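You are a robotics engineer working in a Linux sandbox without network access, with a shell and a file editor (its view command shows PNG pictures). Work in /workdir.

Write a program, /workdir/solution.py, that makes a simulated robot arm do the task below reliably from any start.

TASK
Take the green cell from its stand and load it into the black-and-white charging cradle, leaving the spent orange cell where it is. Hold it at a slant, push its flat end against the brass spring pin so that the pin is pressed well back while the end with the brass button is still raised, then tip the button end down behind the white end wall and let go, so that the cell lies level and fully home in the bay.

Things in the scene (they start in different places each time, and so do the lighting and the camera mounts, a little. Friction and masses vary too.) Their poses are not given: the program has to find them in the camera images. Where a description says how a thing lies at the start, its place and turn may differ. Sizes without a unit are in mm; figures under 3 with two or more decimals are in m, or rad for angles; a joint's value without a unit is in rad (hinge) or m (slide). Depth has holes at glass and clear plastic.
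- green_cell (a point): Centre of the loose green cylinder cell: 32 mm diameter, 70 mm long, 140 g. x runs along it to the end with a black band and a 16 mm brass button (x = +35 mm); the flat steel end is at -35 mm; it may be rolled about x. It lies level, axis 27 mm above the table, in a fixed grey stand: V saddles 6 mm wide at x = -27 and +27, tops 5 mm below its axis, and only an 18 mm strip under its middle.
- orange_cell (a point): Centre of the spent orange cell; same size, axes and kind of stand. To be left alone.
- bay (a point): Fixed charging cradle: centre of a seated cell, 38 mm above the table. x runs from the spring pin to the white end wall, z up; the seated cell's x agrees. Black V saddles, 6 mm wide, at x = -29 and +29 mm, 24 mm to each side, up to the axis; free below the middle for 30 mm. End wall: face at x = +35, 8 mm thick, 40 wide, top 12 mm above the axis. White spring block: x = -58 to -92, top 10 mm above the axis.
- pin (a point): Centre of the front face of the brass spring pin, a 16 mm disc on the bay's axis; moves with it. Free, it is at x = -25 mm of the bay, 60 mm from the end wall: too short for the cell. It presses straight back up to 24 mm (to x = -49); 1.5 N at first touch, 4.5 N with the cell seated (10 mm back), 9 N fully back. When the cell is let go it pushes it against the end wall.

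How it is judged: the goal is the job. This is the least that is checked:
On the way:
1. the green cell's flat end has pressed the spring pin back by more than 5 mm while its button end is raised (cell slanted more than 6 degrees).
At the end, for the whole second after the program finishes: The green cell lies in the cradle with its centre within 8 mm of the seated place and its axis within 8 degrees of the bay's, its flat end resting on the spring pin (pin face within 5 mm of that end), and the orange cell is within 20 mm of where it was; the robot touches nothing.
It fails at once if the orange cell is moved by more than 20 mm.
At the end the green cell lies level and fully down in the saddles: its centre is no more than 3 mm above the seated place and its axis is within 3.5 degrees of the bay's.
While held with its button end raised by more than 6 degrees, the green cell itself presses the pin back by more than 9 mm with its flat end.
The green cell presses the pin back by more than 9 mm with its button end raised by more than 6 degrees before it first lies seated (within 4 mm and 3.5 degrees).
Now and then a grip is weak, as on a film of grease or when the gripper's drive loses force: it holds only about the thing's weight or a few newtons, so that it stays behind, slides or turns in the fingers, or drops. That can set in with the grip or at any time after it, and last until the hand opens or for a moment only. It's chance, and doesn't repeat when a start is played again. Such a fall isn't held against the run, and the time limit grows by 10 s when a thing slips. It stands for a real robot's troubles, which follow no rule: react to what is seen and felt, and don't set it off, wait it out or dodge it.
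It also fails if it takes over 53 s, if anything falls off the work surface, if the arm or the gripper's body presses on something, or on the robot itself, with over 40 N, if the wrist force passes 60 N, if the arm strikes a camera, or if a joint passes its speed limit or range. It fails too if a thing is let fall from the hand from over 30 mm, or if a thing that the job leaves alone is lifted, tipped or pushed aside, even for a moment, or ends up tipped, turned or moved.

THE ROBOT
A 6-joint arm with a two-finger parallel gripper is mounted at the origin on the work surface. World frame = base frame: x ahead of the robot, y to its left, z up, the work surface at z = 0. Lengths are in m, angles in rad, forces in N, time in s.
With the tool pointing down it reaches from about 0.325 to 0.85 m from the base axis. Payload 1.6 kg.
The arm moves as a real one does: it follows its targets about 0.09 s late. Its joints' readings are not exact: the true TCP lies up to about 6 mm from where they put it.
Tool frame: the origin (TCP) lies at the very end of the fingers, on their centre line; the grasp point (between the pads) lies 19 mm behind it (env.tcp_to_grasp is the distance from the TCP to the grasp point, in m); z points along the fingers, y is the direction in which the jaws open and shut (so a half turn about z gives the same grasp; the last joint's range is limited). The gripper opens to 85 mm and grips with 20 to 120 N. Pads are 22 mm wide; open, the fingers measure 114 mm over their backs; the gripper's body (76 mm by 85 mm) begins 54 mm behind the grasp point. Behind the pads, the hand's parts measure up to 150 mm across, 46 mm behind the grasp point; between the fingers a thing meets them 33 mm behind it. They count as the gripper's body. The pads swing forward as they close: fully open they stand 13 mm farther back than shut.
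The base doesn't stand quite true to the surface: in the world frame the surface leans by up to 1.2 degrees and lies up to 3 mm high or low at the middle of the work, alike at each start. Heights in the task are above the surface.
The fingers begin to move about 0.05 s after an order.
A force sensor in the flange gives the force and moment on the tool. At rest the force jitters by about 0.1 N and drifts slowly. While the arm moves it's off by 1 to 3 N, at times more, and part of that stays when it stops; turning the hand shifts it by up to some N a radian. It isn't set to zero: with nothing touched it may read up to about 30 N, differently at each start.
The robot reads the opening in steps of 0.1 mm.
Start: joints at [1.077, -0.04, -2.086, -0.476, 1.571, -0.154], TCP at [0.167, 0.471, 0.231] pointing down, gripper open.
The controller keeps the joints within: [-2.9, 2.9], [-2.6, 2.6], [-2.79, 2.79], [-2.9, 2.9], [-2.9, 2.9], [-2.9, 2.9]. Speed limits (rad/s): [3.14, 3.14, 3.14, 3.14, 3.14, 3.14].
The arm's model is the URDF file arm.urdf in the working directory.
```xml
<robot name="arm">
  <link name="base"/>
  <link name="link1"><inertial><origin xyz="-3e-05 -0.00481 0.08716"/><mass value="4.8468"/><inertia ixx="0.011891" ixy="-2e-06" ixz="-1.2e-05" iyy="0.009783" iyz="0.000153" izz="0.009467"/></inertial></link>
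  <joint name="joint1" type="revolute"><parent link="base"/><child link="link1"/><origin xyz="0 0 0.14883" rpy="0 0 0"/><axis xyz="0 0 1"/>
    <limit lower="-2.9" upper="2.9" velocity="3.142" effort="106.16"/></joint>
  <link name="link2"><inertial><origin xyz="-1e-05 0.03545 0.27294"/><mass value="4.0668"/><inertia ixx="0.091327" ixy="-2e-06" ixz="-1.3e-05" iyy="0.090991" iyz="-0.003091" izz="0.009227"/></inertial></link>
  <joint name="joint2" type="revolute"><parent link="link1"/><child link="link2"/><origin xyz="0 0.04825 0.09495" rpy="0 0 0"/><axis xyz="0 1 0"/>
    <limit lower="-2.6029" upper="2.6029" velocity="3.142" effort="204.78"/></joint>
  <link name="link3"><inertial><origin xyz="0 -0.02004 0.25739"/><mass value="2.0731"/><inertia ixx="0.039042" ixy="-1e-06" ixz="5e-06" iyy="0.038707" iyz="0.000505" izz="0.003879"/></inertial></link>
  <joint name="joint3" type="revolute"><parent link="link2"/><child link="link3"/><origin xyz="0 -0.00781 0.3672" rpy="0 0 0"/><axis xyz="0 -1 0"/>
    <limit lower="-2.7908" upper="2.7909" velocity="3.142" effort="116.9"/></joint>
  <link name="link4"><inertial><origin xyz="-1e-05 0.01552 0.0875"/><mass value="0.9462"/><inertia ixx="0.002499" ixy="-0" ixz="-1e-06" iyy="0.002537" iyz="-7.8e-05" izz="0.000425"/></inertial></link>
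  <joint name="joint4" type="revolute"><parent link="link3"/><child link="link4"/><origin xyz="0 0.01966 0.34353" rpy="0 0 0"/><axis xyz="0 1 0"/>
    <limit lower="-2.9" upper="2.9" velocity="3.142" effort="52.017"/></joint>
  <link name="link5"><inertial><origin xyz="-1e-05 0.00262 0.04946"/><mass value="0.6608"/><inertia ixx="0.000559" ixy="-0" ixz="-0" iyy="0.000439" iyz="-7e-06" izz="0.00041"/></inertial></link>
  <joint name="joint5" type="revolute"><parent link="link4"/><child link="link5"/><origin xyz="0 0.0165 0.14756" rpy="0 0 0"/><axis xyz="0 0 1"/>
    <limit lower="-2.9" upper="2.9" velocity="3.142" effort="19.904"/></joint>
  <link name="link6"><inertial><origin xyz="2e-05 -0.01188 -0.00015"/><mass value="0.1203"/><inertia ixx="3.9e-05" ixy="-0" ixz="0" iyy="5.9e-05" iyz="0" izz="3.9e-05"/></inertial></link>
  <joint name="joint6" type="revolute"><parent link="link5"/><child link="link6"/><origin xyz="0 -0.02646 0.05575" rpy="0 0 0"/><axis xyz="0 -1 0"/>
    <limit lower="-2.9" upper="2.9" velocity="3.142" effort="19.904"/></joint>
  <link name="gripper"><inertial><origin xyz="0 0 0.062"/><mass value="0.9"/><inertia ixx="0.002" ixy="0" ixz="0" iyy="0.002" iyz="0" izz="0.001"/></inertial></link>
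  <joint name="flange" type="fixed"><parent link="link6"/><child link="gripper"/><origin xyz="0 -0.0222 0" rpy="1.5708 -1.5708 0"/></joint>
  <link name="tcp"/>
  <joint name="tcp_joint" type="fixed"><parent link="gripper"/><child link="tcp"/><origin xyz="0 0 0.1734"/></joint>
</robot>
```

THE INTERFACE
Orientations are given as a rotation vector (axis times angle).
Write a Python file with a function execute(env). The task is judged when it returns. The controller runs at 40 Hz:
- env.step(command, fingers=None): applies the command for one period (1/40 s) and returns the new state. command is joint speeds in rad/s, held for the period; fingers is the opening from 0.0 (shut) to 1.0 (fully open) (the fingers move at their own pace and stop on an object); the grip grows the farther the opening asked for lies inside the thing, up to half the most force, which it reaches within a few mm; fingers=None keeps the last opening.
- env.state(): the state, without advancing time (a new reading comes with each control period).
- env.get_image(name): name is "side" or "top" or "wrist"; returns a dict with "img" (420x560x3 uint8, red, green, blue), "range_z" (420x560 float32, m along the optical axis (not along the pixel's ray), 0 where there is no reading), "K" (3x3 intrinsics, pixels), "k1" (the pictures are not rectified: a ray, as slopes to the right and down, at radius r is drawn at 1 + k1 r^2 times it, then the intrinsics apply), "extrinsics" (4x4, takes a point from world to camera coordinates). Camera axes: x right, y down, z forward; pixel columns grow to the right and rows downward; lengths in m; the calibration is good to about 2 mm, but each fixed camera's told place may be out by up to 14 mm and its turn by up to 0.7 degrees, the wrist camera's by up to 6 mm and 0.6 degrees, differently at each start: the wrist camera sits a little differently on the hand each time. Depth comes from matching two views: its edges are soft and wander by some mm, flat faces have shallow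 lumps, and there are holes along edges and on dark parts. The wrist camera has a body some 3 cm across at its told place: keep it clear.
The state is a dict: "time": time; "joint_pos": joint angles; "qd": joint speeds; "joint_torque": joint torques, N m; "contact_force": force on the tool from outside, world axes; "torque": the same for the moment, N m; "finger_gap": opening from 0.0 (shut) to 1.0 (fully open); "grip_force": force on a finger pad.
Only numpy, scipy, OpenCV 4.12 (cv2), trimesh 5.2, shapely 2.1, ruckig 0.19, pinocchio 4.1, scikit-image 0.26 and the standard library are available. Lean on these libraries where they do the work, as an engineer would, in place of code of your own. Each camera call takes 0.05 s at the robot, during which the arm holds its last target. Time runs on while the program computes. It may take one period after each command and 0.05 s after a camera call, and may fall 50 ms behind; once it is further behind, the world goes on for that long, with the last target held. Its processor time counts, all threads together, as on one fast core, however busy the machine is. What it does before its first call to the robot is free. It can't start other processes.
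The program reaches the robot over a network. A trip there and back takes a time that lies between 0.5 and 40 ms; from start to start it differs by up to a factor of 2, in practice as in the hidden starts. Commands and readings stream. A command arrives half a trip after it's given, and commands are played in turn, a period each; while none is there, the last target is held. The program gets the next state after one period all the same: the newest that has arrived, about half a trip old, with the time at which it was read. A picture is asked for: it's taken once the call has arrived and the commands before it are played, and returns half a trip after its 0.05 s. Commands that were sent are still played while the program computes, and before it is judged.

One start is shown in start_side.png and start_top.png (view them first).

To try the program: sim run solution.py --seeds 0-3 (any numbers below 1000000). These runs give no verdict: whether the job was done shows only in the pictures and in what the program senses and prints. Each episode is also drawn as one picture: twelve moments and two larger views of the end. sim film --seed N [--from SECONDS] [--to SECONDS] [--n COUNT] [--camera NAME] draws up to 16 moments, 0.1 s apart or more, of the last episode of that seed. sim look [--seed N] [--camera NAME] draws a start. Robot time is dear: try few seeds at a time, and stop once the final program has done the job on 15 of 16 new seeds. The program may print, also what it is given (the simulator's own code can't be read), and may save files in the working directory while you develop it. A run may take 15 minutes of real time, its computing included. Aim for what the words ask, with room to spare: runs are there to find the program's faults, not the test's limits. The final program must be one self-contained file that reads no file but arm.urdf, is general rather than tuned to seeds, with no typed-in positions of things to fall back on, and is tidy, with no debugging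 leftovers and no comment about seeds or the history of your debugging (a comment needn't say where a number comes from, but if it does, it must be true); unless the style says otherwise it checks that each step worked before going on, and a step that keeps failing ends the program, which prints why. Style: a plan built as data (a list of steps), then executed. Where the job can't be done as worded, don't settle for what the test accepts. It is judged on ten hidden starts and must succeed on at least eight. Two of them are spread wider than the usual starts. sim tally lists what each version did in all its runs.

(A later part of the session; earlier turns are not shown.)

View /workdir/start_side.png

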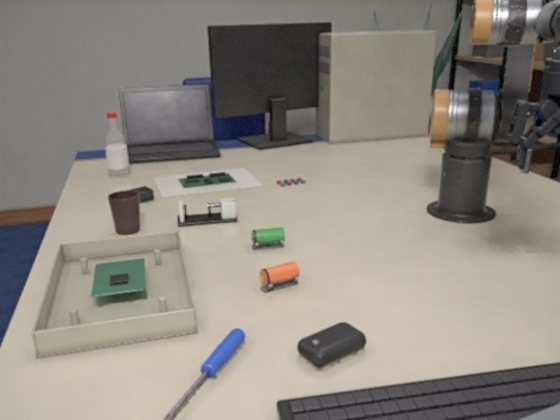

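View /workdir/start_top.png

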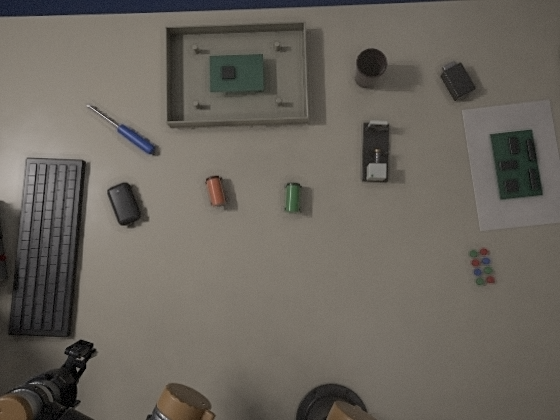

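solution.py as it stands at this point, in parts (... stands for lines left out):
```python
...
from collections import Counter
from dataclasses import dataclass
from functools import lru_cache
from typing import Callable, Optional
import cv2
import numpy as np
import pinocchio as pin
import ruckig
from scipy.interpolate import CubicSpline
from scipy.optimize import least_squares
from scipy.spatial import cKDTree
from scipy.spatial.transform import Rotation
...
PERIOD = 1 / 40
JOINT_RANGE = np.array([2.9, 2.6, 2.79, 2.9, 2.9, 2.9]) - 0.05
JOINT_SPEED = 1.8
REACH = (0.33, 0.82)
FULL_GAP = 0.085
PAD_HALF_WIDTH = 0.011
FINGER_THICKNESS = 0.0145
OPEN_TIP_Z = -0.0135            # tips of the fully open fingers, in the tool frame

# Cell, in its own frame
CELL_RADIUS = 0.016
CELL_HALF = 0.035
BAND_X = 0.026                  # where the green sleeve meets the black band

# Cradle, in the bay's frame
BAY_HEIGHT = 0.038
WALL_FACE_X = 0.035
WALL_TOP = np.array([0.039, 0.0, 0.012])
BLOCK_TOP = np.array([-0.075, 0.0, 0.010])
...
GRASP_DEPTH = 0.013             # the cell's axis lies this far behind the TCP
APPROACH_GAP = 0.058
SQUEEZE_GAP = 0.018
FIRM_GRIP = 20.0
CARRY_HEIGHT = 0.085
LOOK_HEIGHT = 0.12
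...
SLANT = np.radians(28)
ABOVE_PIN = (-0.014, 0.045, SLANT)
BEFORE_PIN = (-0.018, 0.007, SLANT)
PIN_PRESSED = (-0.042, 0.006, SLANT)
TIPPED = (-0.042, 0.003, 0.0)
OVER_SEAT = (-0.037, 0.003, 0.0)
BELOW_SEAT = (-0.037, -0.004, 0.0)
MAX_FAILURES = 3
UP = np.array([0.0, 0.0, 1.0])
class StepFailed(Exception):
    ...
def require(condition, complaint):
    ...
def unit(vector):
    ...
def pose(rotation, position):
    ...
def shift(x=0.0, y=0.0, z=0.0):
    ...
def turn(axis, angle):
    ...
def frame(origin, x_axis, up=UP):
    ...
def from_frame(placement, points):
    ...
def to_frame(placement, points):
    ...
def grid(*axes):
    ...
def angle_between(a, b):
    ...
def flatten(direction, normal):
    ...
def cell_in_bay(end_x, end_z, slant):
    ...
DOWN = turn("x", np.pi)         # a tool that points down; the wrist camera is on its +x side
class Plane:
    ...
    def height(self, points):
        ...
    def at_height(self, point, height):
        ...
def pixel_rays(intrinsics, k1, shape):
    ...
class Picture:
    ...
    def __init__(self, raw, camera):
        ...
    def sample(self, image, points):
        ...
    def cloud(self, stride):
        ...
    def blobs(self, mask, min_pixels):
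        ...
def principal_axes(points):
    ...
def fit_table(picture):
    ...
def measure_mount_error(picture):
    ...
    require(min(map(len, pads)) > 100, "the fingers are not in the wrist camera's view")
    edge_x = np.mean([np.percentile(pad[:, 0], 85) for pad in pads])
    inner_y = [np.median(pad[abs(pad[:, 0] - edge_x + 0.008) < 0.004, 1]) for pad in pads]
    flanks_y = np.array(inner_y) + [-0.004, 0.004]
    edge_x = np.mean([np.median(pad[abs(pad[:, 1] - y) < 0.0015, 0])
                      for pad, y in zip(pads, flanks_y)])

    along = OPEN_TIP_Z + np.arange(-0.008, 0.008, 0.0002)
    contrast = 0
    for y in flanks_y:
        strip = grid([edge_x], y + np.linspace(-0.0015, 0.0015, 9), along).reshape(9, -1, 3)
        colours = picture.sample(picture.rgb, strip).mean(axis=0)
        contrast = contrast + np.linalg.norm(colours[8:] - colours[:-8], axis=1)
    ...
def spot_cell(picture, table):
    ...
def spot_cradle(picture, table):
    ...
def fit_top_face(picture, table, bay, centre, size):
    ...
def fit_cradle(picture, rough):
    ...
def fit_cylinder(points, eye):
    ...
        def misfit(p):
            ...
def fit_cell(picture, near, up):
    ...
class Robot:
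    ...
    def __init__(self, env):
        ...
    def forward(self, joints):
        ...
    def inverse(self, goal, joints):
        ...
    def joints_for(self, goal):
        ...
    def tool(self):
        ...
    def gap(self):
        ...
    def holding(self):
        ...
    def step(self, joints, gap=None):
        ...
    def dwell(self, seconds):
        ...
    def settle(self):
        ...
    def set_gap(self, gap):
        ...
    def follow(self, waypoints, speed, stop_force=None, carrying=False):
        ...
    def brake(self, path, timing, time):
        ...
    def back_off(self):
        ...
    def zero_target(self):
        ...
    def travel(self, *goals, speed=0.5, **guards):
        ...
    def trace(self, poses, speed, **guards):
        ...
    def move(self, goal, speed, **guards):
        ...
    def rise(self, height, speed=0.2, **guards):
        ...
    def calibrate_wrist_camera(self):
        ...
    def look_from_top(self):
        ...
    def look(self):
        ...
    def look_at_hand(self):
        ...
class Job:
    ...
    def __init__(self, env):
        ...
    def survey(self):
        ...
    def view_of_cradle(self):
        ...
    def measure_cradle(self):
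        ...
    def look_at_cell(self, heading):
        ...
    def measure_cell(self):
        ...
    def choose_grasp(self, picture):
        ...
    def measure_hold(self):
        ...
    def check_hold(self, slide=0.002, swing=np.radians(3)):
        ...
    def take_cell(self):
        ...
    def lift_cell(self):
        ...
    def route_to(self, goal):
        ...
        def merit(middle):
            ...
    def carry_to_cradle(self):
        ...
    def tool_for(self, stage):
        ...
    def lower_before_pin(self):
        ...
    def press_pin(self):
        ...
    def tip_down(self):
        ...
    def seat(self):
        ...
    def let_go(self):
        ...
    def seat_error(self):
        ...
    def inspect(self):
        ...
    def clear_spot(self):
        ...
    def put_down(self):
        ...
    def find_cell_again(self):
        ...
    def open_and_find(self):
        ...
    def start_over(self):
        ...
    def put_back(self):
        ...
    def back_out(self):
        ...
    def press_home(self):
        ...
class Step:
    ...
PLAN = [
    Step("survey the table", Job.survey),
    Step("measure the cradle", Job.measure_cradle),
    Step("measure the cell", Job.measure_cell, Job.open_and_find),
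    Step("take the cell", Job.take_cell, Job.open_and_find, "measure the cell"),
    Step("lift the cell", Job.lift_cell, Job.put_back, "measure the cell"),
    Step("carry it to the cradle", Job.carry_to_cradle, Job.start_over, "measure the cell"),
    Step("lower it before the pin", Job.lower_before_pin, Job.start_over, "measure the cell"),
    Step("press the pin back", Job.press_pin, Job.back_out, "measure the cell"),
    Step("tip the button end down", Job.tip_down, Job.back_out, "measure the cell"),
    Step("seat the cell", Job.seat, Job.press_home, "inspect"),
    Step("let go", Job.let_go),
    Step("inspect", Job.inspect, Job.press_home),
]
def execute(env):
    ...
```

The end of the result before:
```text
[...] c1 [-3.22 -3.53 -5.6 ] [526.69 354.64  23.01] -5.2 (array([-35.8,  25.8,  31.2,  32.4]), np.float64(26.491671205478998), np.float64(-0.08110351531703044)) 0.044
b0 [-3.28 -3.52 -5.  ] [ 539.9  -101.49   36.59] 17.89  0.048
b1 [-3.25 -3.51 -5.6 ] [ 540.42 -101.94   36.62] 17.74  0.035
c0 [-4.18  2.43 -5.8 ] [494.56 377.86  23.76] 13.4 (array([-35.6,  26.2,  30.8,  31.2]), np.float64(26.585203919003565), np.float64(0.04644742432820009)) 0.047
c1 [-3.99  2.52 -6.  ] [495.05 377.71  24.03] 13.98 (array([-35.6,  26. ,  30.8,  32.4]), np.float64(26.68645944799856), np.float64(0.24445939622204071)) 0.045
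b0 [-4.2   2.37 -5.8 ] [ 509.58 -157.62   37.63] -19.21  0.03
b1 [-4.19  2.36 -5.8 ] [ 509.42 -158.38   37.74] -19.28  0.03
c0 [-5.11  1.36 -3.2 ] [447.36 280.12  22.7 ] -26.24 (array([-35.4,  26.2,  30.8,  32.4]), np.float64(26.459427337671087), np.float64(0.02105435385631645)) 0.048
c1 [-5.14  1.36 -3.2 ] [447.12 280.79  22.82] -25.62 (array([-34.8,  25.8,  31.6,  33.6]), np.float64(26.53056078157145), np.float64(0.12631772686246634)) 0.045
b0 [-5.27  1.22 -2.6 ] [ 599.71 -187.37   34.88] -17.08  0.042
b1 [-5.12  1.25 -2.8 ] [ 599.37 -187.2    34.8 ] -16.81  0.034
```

```bash
cd /workdir; python3 - <<'E'
s=open('solution.py').read()
s=s.replace("OPEN_TIP_Z = -0.0135            # tips of the fully open fingers, in the tool frame","PAD_CORNER_Z = -0.017           # where the flank of a fully open pad ends, in the tool's frame")
s=s.replace("OPEN_TIP_Z","PAD_CORNER_Z").replace("BAND_X = 0.026                  #","BAND_X = 0.0265                 #")
open('solution.py','w').write(s)
E
cat > dev/harness.py <<'E'

import pickle,time as _t
np.set_printoptions(precision=1,suppress=True,linewidth=160)
_exec=execute
FAULT=None
class Rec:
    def __init__(s,env):s.env=env;s.log=[];s.pics=[];s.name='';s.override=None;s.t0=0;s.job=None;s.f=None
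    def state(s):return s.env.state()
    def step(s,c,f=None):
        if f is not None:s.f=f
        if FAULT:f=FAULT(s,f)
        st=s.env.step(c,f);s.log.append((s.name,c,f,st));return st
    def get_image(s,n):
        r=s.env.get_image(n);s.pics.append((s.name,n,r,s.env.state()));return r
def execute(env):
    rec=Rec(env)
    def wrap(fn,name):
        if fn is None:return None
        def g(job):
            rec.name=name;rec.job=job;rec.t0=job.robot.state['time']
            try:return fn(job)
            finally:
                r=job.robot;m=''
                if job.hold is not None and r.holding:
                    c=np.linalg.inv(job.bay)@r.tool@job.hold
                    m=f"hold {job.hold[:3,3]*1e3} {np.degrees(job.hold[1:3,0])} end {from_frame(c,[-.035,0,0])*1e3} ax {np.degrees(np.arcsin(c[1:3,0]))}"
                print(f"{r.state['time']:5.1f} {name[:14]:14s} gap {r.gap*1e3:.1f} grip {r.state['grip_force']:.0f} F {np.array(r.state['contact_force'])@(job.bay[:3,:3] if job.bay is not None else np.eye(3))} {m}")
        return g
    PLAN[:]=[Step(p.name,wrap(p.action,p.name),wrap(p.recovery,'R:'+(p.recovery.__name__ if p.recovery else '')),p.resume) for p in PLAN]
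    try:_exec(rec)
    finally:
        fn=f'data/run_{_t.time_ns()}.pkl';print(fn)
        j=rec.job;pickle.dump(dict(log=rec.log,pics=rec.pics,bay=j.bay,mount=j.robot.mount,told=j.robot.told_mount,hold=j.hold,cell=j.cell),open(fn,'wb'))
E
cat solution.py dev/harness.py > dev/t.py; sim run dev/t.py --seeds 0-1
```

```text
seed 0: ran (23.09 s)
  peaks (forces smoothed over 0.04 s; joint_speed as a share of its limit): {'wrist_N': 7.01, 'joint_speed': 0.44}
  printed:
      0.2 survey the tab gap 85.0 grip 0 F [  1.3   9.9 -14.7] 
      2.7 measure the cr gap 85.0 grip 0 F [ 11.3   3.  -15. ] 
      4.8 measure the ce gap 85.0 grip 0 F [  8.8   6.8 -14.9] 
      7.3 take the cell  gap 29.9 grip 62 F [  8.7   7.6 -11.7] hold [ -2.3   0.1 -10.3] [-0.2  0.4] end [-221.   483.6  -17.4] ax [32.5 -0.3]
      8.5 lift the cell  gap 29.9 grip 61 F [  9.1   7.1 -16.3] hold [ -2.4   0.1 -10.3] [-0.3  0.5] end [-224.   483.9   58.6] ax [32.8 -0.5]
     12.8 carry it to th gap 29.9 grip 61 F [ 10.3   3.4 -12.5] hold [ -2.4   0.  -10.3] [-0.2  0.4] end [-12.5  -1.   47.3] ax [-0.1 28.4]
     14.0 lower it befor gap 29.9 grip 61 F [  9.9   3.2 -11.9] hold [ -2.4   0.  -10.3] [-0.2  0.4] end [-16.3  -1.2   9.1] ax [-0.  28.4]
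    the pin pushes back with 6.8 N
     15.6 press the pin  gap 29.9 grip 61 F [16.5  2.  -8.6] hold [ -2.5   0.  -10.3] [-0.4  0.5] end [-39.9  -1.2   8.8] ax [ 0.3 28.4]
     17.0 tip the button gap 29.9 grip 61 F [ 17.4   2.8 -14.8] hold [ -2.3  -0.  -10.3] [-0.2  0.7] end [-40.4  -1.    3.5] ax [-0.2  0.1]
     19.4 seat the cell  gap 29.9 grip 62 F [ 9.   3.  -9.8] hold [ -2.3  -0.  -10.3] [-0.2  0.7] end [-34.4  -0.8  -0.2] ax [-0.   0.5]
     20.6 let go         gap 58.0 grip 0 F [ 11.4   3.5 -15. ] 
    the cell lies [ 0.4 -0.  -0.4] mm and 0.6 degrees from the seated pose
     21.7 inspect        gap 85.0 grip 0 F [ 10.9   3.4 -15.2] 
    21.7 s: the cell is loaded
    data/run_1799214207513145154.pkl
seed 1: ran (21.13 s, 0.33 s of it while the program computed)
  peaks (forces smoothed over 0.04 s; joint_speed as a share of its limit): {'wrist_N': 8.71, 'joint_speed': 0.4}
  printed:
      0.2 survey the tab gap 85.0 grip 0 F [-1.9 -8.4 -3.7] 
      2.7 measure the cr gap 85.0 grip 0 F [-5.9 -7.4 -4.1] 
      4.6 measure the ce gap 85.0 grip 0 F [-7.7 -6.8 -4.1] 
      7.2 take the cell  gap 29.9 grip 62 F [-7.3 -6.5 -0.7] hold [ -2.4   0.1 -10.4] [0.4 0.7] end [ 92.9 450.9 -12.7] ax [-22.7  -0.1]
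      8.3 lift the cell  gap 29.9 grip 61 F [-7.7 -6.4 -5.7] hold [ -2.7   0.  -10.4] [0.3 0.9] end [ 90.2 452.3  63.4] ax [-22.5  -0.4]
     11.3 carry it to th gap 29.9 grip 61 F [-7.7 -7.8 -7.8] hold [ -2.5  -0.  -10.4] [0.6 0.4] end [-13.5  -2.4  47.6] ax [-0.2 28.6]
     12.6 lower it befor gap 29.9 grip 61 F [-7.4 -7.8 -6.9] hold [ -2.5  -0.  -10.4] [0.6 0.4] end [-17.2  -2.    9.2] ax [ 0.1 28.2]
    the pin pushes back with 6.7 N
     14.1 press the pin  gap 29.9 grip 61 F [-1.1 -6.5 -5.3] hold [ -2.6  -0.  -10.4] [0.2 0.4] end [-40.4  -1.8   8.7] ax [ 0.4 28.4]
     15.5 tip the button gap 29.9 grip 61 F [ 0.6 -8.3 -4.2] hold [ -2.6  -0.1 -10.4] [0.2 0.8] end [-40.9  -2.2   5.5] ax [0.1 0.1]
     17.7 seat the cell  gap 29.9 grip 61 F [-1.1 -6.1 -5.7] hold [ -2.6  -0.1 -10.4] [0.2 0.8] end [-35.4  -2.7   1.9] ax [-0.1  0.6]
     18.9 let go         gap 58.0 grip 0 F [-6.1 -8.2 -4.2] 
    the cell lies [ 0.9 -2.6  1.6] mm and 0.5 degrees from the seated pose
     19.7 inspect        gap 85.0 grip 0 F [-6.4 -8.  -3.5] 
    19.7 s: the cell is loaded
    data/run_1799214204820532306.pkl
seed 0 drawn, picture: /workdir/pics/film_9_0.png
seed 1 drawn, picture: /workdir/pics/film_9_1.png
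2 run
```

```bash
cd /workdir; cat > dev/k6.py <<'E'
import pickle,glob,sys,time;sys.path.insert(0,'.');from solution import *
np.set_printoptions(precision=1,suppress=True,linewidth=170)
class E:
    def state(s):return {'joint_pos':np.zeros(6)}
r=Robot(E());d=pickle.load(open(sys.argv[1],'rb'));B=d['bay']
q=np.array([1.077,-0.04,-2.086,-0.476,1.571,-0.154])
for i,(n,c,f,s) in enumerate(d['log']):
    q=q+c*PERIOD
    last=i+1==len(d['log']) or d['log'][i+1][0]!=n
    if last or i<10 and i%3==0 or (n[:4] in sys.argv[2].split(',') and i%3==0):print('%.2f'%s['time'],n[:12],(s['joint_pos']-q)*1e3,to_frame(B,r.forward(q)[:3,3])*1e3,to_frame(B,r.forward(s['joint_pos'])[:3,3])*1e3,s['contact_force']@B[:3,:3],'%.1f %.0f'%(s['finger_gap']*85,s['grip_force']))
E
python3 dev/k6.py data/run_1799214204820532306.pkl pres,tip\ ,seat,let\ 
```

View /workdir/pics/film_9_1.png

```text
0.02 survey the t [ 1.3  2.  -2.7  2.6  1.4  0.2] [-187.3  663.9  190.8] [-189.2  663.4  187.8] [-1.4 -9.  -3.8] 85.0 0
0.09 survey the t [ 1.4  2.  -2.7  2.5  1.4  0.2] [-187.3  663.9  190.8] [-189.2  663.4  187.9] [-1.3 -8.8 -3.8] 85.0 0
0.17 survey the t [ 1.3  2.  -2.7  2.6  1.4  0.2] [-187.3  663.9  190.8] [-189.2  663.4  187.8] [-1.3 -8.3 -3.8] 85.0 0
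0.24 survey the t [ 1.4  2.  -2.7  2.6  1.4  0.2] [-187.3  663.9  190.8] [-189.2  663.4  187.8] [-1.3 -8.5 -3.7] 85.0 0
2.73 measure the  [-0.3 -0.  -0.   0.7 -1.6  0.5] [-33.2  38.   73.6] [-33.6  37.6  73.5] [-5.9 -7.4 -4.1] 85.0 0
4.62 measure the  [ 1.1  0.1 -1.2 -0.4  1.6  0.1] [107.7 458.   67.9] [106.9 458.9  67.4] [-7.7 -6.8 -4.1] 85.0 0
7.17 take the cel [-0.5  0.1 -0.3 -0.9  0.   0.2] [127.4 436.8 -23.1] [127.6 436.5 -23.1] [-7.3 -6.5 -0.7] 29.9 62
8.35 lift the cel [ 1.5  0.3 -0.7  0.5 -0.1  0.2] [125.9 437.   53.4] [125.1 437.8  52.8] [-7.7 -6.4 -5.7] 29.9 61
11.30 carry it to  [-0.8 -1.2 -0.7  0.7 -1.5 -0.6] [25.1 -2.1 56.3] [24.5 -2.6 56.5] [-7.7 -7.8 -7.8] 29.9 61
12.56 lower it bef [ 0.3  0.1 -0.2  0.3 -0.   0.2] [20.9 -2.3 18. ] [20.9 -2.  17.8] [-7.4 -7.8 -6.9] 29.9 61
12.61 press the pi [ 0.3  0.2 -0.2  0.2 -0.1  0.2] [20.9 -2.3 18. ] [20.9 -2.1 17.8] [-7.6 -7.5 -6.6] 29.9 61
12.68 press the pi [ 0.2  0.2 -0.2  0.2 -0.1  0.2] [20.9 -2.3 18. ] [20.8 -2.1 17.8] [-7.6 -7.7 -6.7] 29.9 61
12.76 press the pi [ 0.2  0.2 -0.2  0.2 -0.1  0.2] [20.9 -2.3 18. ] [20.9 -2.1 17.8] [-7.6 -7.3 -6.7] 29.9 61
12.83 press the pi [ 0.2  0.1 -0.2  0.2 -0.1  0.2] [20.9 -2.3 18. ] [20.9 -2.1 17.8] [-7.8 -7.6 -6.8] 29.9 61
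12.91 press the pi [ 0.9  0.5  1.2  1.  -0.4  0.9] [20.4 -2.3 18. ] [20.9 -2.1 17.8] [-7.7 -7.5 -6.8] 29.9 61
12.98 press the pi [ 2.9  1.5  5.6  3.4 -1.3  2.7] [18.8 -2.3 17.9] [20.8 -2.3 17.9] [-7.4 -7.9 -6.9] 29.9 61
13.06 press the pi [ 4.5  2.7  9.6  5.  -2.4  4.2] [16.5 -2.3 17.8] [19.9 -2.7 17.9] [-7.5 -7.7 -6.7] 29.9 61
13.13 press the pi [ 4.9  4.  10.1  5.6 -3.2  4.7] [14.3 -2.3 17.7] [17.5 -2.6 16.9] [-7.4 -7.8 -6.5] 29.9 61
13.21 press the pi [ 5.   4.5  9.6  5.8 -2.9  4.9] [12.  -2.3 17.6] [15.1 -2.3 16.3] [-7.6 -7.7 -6.6] 29.9 61
13.28 press the pi [ 5.5  4.   9.6  5.3 -2.   4.9] [ 9.8 -2.3 17.5] [13.2 -2.  16.7] [-4.9 -7.7 -6.4] 29.9 61
13.36 press the pi [ 7.3  3.3  9.6  5.1 -1.9  5. ] [ 7.5 -2.3 17.4] [11.5 -1.2 17.1] [-4.8 -8.5 -6. ] 29.9 61
13.43 press the pi [7.3 2.7 9.3 5.3 0.1 5. ] [ 5.3 -2.3 17.3] [ 9.5 -0.8 17.2] [-4.4 -7.8 -6.2] 29.9 61
13.51 press the pi [6.9 2.3 9.2 5.2 1.3 7.2] [ 3.  -2.3 17.2] [ 7.3 -0.9 17.4] [-3.7 -7.2 -5.4] 29.9 61
13.58 press the pi [6.6 2.  9.  5.2 0.9 7.3] [ 0.8 -2.3 17.1] [ 4.9 -1.1 17.4] [-3.7 -7.  -5.6] 29.9 61
13.66 press the pi [6.3 1.8 8.8 4.9 0.5 6.7] [-1.4 -2.3 17. ] [ 2.6 -1.3 17.4] [-2.1 -7.1 -5. ] 29.9 61
13.73 press the pi [4.9 1.2 6.7 3.5 0.8 5.3] [-2.8 -2.3 16.9] [ 0.3 -1.5 17.4] [-1.8 -6.5 -4.9] 29.9 61
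13.81 press the pi [2.6 0.4 3.  1.1 1.8 3.2] [-3.1 -2.3 16.9] [-1.4 -1.5 17.4] [-1.1 -6.9 -5.1] 29.9 61
13.88 press the pi [ 1.5 -0.   0.9 -0.2  2.3  2. ] [-3.1 -2.3 16.9] [-2.1 -1.5 17.4] [-1.  -6.6 -5. ] 29.9 61
13.96 press the pi [ 1.1 -0.1  0.5 -0.6  2.3  1.7] [-3.1 -2.3 16.9] [-2.3 -1.6 17.5] [-1.2 -6.6 -5.2] 29.9 61
14.03 press the pi [ 1.1 -0.2  0.4 -0.7  2.3  1.6] [-3.1 -2.3 16.9] [-2.3 -1.6 17.4] [-0.7 -6.5 -5.3] 29.9 61
14.11 press the pi [ 1.1 -0.2  0.4 -0.7  2.3  1.5] [-3.1 -2.3 16.9] [-2.3 -1.6 17.5] [-1.  -6.8 -5. ] 29.9 61
14.13 press the pi [ 1.1 -0.2  0.4 -0.7  2.3  1.6] [-3.1 -2.3 16.9] [-2.3 -1.6 17.5] [-1.1 -6.5 -5.3] 29.9 61
14.26 tip the butt [ 1.1 -0.2  0.4 -0.7  2.3  1.5] [-3.1 -2.3 16.9] [-2.3 -1.6 17.5] [-1.1 -7.  -5.2] 29.9 61
14.33 tip the butt [ 1.  -0.1  0.3 -1.   2.5  1.5] [-3.1 -2.3 16.9] [-2.3 -1.6 17.5] [-1.  -7.1 -5.2] 29.9 61
14.41 tip the butt [ -2.5   7.6  -2.2 -19.2  11.   -0.6] [-3.  -2.3 16.4] [-2.3 -1.6 17.5] [-1.1 -6.8 -5.9] 29.9 61
14.48 tip the butt [-13.1  27.5 -11.3 -69.2  34.9  -6.5] [-2.7 -2.3 14.9] [-2.8 -1.7 17.3] [-1.9 -6.6 -3.6] 29.9 61
14.56 tip the butt [ -21.1   40.1  -20.2 -107.1   52.1   -8.4] [-2.3 -2.3 12.7] [-2.9 -2.  15.9] [-1.2 -6.6 -2.7] 29.9 61
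14.63 tip the butt [ -23.1   40.1  -25.4 -118.3   56.8   -8.2] [-2.1 -2.3 10.5] [-2.5 -2.2 14.1] [-0.8 -7.2 -2.7] 29.9 61
14.71 tip the butt [ -23.    35.9  -29.1 -120.4   56.9   -9. ] [-1.9 -2.4  8.3] [-2.  -2.4 12.2] [-0.7 -7.2 -2.5] 29.9 61
14.78 tip the butt [ -22.5   31.   -32.3 -120.1   55.9  -10.6] [-1.9 -2.4  6.1] [-1.8 -2.4 10.1] [-0.7 -8.2 -2.7] 29.9 61
14.86 tip the butt [ -21.9   26.1  -35.4 -119.1   54.6  -12. ] [-1.9 -2.4  3.8] [-1.7 -2.5  7.8] [-0.6 -7.8 -2.5] 29.9 61
14.93 tip the butt [ -21.2   21.2  -38.3 -117.9   53.2  -13.2] [-2.1 -2.4  1.6] [-1.7 -2.5  5.4] [-1.  -7.7 -2.9] 29.9 61
15.01 tip the butt [ -20.6   16.6  -41.  -116.6   51.8  -14.4] [-2.3 -2.4 -0.6] [-1.8 -2.4  3. ] [-0.5 -8.9 -3. ] 29.9 61
15.08 tip the butt [ -19.7   12.   -43.1 -114.5   50.   -15.4] [-2.6 -2.4 -2.8] [-2.1 -2.4  0.7] [-0.  -8.6 -3.2] 29.9 61
15.16 tip the butt [-15.7   6.9 -36.6 -92.   40.1 -13.2] [-2.9 -2.4 -4.3] [-2.4 -2.4 -1.7] [ 0.1 -8.  -3.9] 29.9 61
15.23 tip the butt [ -8.    2.5 -18.6 -46.1  21.1  -6.7] [-3.  -2.4 -4.7] [-2.5 -2.4 -3.2] [ 0.5 -7.7 -4.4] 29.9 61
15.31 tip the butt [ -3.    0.5  -6.2 -15.7   8.8  -3.5] [-3.  -2.4 -4.7] [-2.6 -2.3 -4. ] [ 0.7 -7.7 -4.6] 29.9 61
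15.38 tip the butt [-1.7  0.1 -2.9 -6.4  5.  -3.7] [-3.  -2.4 -4.7] [-2.9 -2.2 -4.5] [ 0.8 -8.5 -4. ] 29.9 61
15.46 tip the butt [-1.5  0.  -2.3 -4.2  4.  -3.4] [-3.  -2.4 -4.7] [-3.1 -2.2 -4.8] [ 0.6 -8.3 -4. ] 29.9 61
15.48 tip the butt [-1.5  0.  -2.2 -3.9  4.  -3.3] [-3.  -2.4 -4.7] [-3.1 -2.2 -4.8] [ 0.6 -8.3 -4.2] 29.9 61
15.62 seat the cel [-1.5  0.  -2.2 -3.5  3.8 -3.2] [-3.  -2.4 -4.7] [-3.2 -2.2 -4.8] [ 0.7 -8.2 -4.2] 29.9 61
15.69 seat the cel [-1.5  0.  -2.2 -3.5  3.8 -3.3] [-3.  -2.4 -4.7] [-3.2 -2.2 -4.8] [ 0.9 -8.3 -4.3] 29.9 61
15.77 seat the cel [-1.8 -0.5 -2.9 -3.3  3.5 -3.6] [-2.6 -2.4 -4.7] [-3.2 -2.2 -4.8] [ 0.8 -8.1 -4.2] 29.9 61
15.84 seat the cel [-2.5 -2.3 -5.  -2.6  2.7 -4.4] [-1.5 -2.4 -4.7] [-3.1 -2.2 -4.8] [ 0.3 -8.1 -5.1] 29.9 61
15.92 seat the cel [-3.  -4.6 -6.9 -1.6  1.5 -5. ] [ 0.  -2.4 -4.7] [-2.4 -2.3 -4.4] [ 0.2 -7.3 -6.8] 29.9 61
15.99 seat the cel [-3.1 -5.9 -7.1 -0.9  0.5 -2.6] [ 1.4 -2.4 -4.7] [-1.3 -2.5 -3.9] [-0.6 -7.9 -6.4] 29.9 61
16.07 seat the cel [-2.6 -5.1 -5.8 -0.6  0.8 -2. ] [ 2.1 -2.4 -4.7] [-0.  -2.5 -3.9] [-1.2 -7.7 -6.1] 29.9 61
16.14 seat the cel [-2.  -3.8 -3.9 -0.5  1.3 -1.1] [ 2.1 -2.4 -4.7] [ 0.9 -2.5 -3.9] [-1.1 -7.9 -5.7] 29.9 61
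16.22 seat the cel [-1.7 -3.3 -3.2 -0.5  1.6 -0.8] [ 2.1 -2.4 -4.7] [ 1.2 -2.5 -3.9] [-1.3 -8.  -5.2] 29.9 61
16.29 seat the cel [-1.6 -3.2 -3.  -0.5  1.6 -0.7] [ 2.1 -2.4 -4.7] [ 1.2 -2.5 -4. ] [-1.2 -7.7 -5.2] 29.9 61
16.37 seat the cel [-1.6 -3.1 -3.  -0.5  1.7 -0.7] [ 2.1 -2.4 -4.7] [ 1.3 -2.5 -4. ] [-1.4 -7.8 -5.3] 29.9 61
16.44 seat the cel [-1.6 -3.2 -3.  -0.5  1.7 -0.7] [ 2.1 -2.4 -4.7] [ 1.3 -2.5 -3.9] [-1.2 -7.7 -5.4] 29.9 61
16.52 seat the cel [-1.6 -3.8 -2.9  0.1  1.7 -0.7] [ 2.1 -2.4 -4.9] [ 1.3 -2.5 -3.9] [-1.5 -7.7 -5.4] 29.9 61
16.59 seat the cel [-1.6 -4.7 -2.9  0.9  1.7 -0.2] [ 2.1 -2.4 -5.4] [ 1.3 -2.5 -4. ] [-1.3 -7.5 -4.6] 29.9 61
16.67 seat the cel [-1.6 -5.1 -2.7  1.2  1.6 -0.2] [ 2.1 -2.4 -5.8] [ 1.4 -2.5 -4.2] [-1.4 -7.8 -4.5] 29.9 61
16.74 seat the cel [-1.7 -5.2 -2.6  1.3  1.6 -0.2] [ 2.1 -2.4 -6.3] [ 1.4 -2.6 -4.6] [-1.1 -7.8 -4.1] 29.9 61
16.82 seat the cel [-1.6 -5.2 -2.6  1.2  1.7 -0.2] [ 2.1 -2.4 -6.7] [ 1.5 -2.6 -5. ] [-1.7 -7.9 -4.1] 29.9 61
16.89 seat the cel [-1.6 -5.3 -2.5  1.3  1.6 -0.3] [ 2.1 -2.4 -7.2] [ 1.5 -2.7 -5.4] [-1.  -7.9 -4.3] 29.9 61
16.97 seat the cel [-1.6 -5.3 -2.5  1.3  1.6 -0.2] [ 2.1 -2.4 -7.6] [ 1.5 -2.6 -5.9] [-1.3 -8.1 -4.2] 29.9 61
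17.04 seat the cel [-1.6 -5.2 -2.4  1.3  1.6 -0.2] [ 2.1 -2.4 -8.1] [ 1.6 -2.6 -6.3] [-1.6 -8.2 -4.4] 29.9 61
17.12 seat the cel [-1.6 -5.3 -2.4  1.3  1.6 -0.2] [ 2.1 -2.4 -8.5] [ 1.5 -2.7 -6.8] [-1.2 -8.  -4.4] 29.9 61
17.19 seat the cel [-1.6 -5.3 -2.4  1.3  1.6 -0.2] [ 2.1 -2.4 -9. ] [ 1.6 -2.7 -7.2] [-1.1 -7.4 -4.6] 29.9 61
17.27 seat the cel [-1.6 -5.2 -2.3  1.3  1.6 -0.2] [ 2.1 -2.4 -9.4] [ 1.6 -2.7 -7.6] [-1.2 -7.8 -4.4] 29.9 61
17.34 seat the cel [-1.6 -5.2 -2.3  1.3  1.6 -0.2] [ 2.1 -2.4 -9.9] [ 1.6 -2.7 -8.1] [-1.2 -7.9 -4.9] 29.9 61
17.42 seat the cel [-1.6 -5.3 -2.3  1.2  1.6 -0.2] [  2.1  -2.4 -10.3] [ 1.7 -2.7 -8.5] [-1.3 -6.9 -3.3] 29.9 61
17.49 seat the cel [-1.3 -5.5 -2.1  0.8  1.9 -0.2] [  2.1  -2.4 -10.8] [ 1.9 -2.7 -8.7] [-2.5 -4.4  1.9] 29.9 62
17.57 seat the cel [ 2.   3.1 -2.4  1.4  1.8  0.2] [ 3.3 -5.1 -6. ] [ 2.3 -2.4 -8.9] [-3.2 -2.6  2. ] 29.9 62
17.64 seat the cel [ 1.8  2.3 -2.4  1.1  1.8  0.2] [ 3.3 -5.1 -6. ] [ 2.4 -2.6 -8.5] [-1.7 -5.2 -4.8] 29.9 61
17.69 seat the cel [ 1.5  1.8 -2.4  0.6  1.8  0.2] [ 3.3 -5.1 -6. ] [ 2.5 -2.9 -8.1] [-1.1 -6.1 -5.7] 29.9 61
17.72 let go [ 1.5  1.7 -2.4  0.6  1.8  0.2] [ 3.3 -5.1 -6. ] [ 2.5 -3.  -8. ] [-1.2 -6.3 -5.7] 29.9 61
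17.79 let go [ 1.4  1.7 -2.5  0.5  1.3  0.2] [ 3.3 -5.1 -6. ] [ 2.4 -3.1 -8. ] [-4.9 -6.8 -3.8] 32.3 0
17.87 let go [-0.   1.5 -2.5  0.5 -0.3  0.2] [ 3.3 -5.1 -6. ] [ 1.8 -4.1 -7.9] [-5.6 -7.5 -3.6] 43.1 0
17.94 let go [-2.   1.2 -2.3  0.6 -0.2  0.2] [ 3.3 -5.1 -6. ] [ 1.5 -5.1 -7.7] [-5.9 -7.4 -3.6] 54.1 0
18.02 let go [-2.4  0.9 -1.6  0.6 -3.2  0.2] [ 3.3 -5.1 -6. ] [ 1.2 -6.1 -7.3] [-6.4 -7.4 -3.8] 57.9 0
18.09 let go [-2.4  0.7 -1.2  0.5 -3.1  0.2] [ 3.3 -5.1 -6. ] [ 1.5 -6.3 -7. ] [-6.1 -7.9 -3.7] 58.0 0
18.17 let go [-2.4  3.7 -1.  -2.8 -3.2  0.2] [ 3.2 -5.  -4.9] [ 1.6 -6.4 -6.8] [-6.3 -7.7 -3.8] 58.0 0
18.24 let go [ -2.4  14.8  -1.2 -15.6  -3.2   0.2] [ 3.1 -5.  -0.3] [ 1.9 -6.6 -5.8] [-5.9 -7.8 -3.7] 58.0 0
18.32 let go [ -2.4  29.9  -2.1 -31.1  -2.7   0.2] [ 3.  -5.   8.2] [ 1.8 -6.4 -2.8] [-5.9 -7.8 -4.8] 58.0 0
18.39 let go [ -2.4  41.3  -3.7 -43.7  -2.1   0.2] [ 2.7 -4.9 19.1] [ 1.7 -6.2  3.8] [-5.4 -8.  -4.8] 58.0 0
18.47 let go [ -2.4  43.4  -5.1 -48.   -2.1   0.2] [ 2.5 -4.8 29.9] [ 1.8 -6.3 13.8] [-6.1 -8.  -3.6] 58.0 0
18.54 let go [ -2.3  35.4  -5.2 -41.3  -2.1   0.2] [ 2.4 -4.8 37.9] [ 1.8 -6.4 24.8] [-6.6 -7.7 -3.2] 58.0 0
18.62 let go [ -2.2  21.   -3.5 -26.6  -2.1   0.2] [ 2.3 -4.8 42. ] [ 1.9 -6.5 34.4] [-5.7 -7.5 -3.4] 58.0 0
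18.69 let go [ -2.    7.5  -1.4 -11.3  -1.6   0.2] [ 2.3 -4.8 42.8] [ 2.  -6.4 40.4] [-5.7 -8.2 -3.2] 58.0 0
18.77 let go [-1.5  1.4 -0.5 -3.2 -1.3  0.2] [ 2.3 -4.8 42.8] [ 1.9 -5.9 42.5] [-5.7 -7.6 -3.7] 58.0 0
18.84 let go [-1.   0.4 -0.5 -0.6 -1.   0.2] [ 2.3 -4.8 42.8] [ 1.7 -5.3 42.5] [-6.  -7.8 -4.2] 58.0 0
18.89 let go [-0.8  0.4 -0.5 -0.1 -0.8  0.2] [ 2.3 -4.8 42.8] [ 1.7 -5.1 42.4] [-6.1 -8.2 -4.2] 58.0 0
19.69 inspect [2.1 0.4 0.7 0.1 1.8 0.1] [-28.8  17.6  72.7] [-27.9  18.7  72.8] [-6.4 -8.  -3.5] 85.0 0
```

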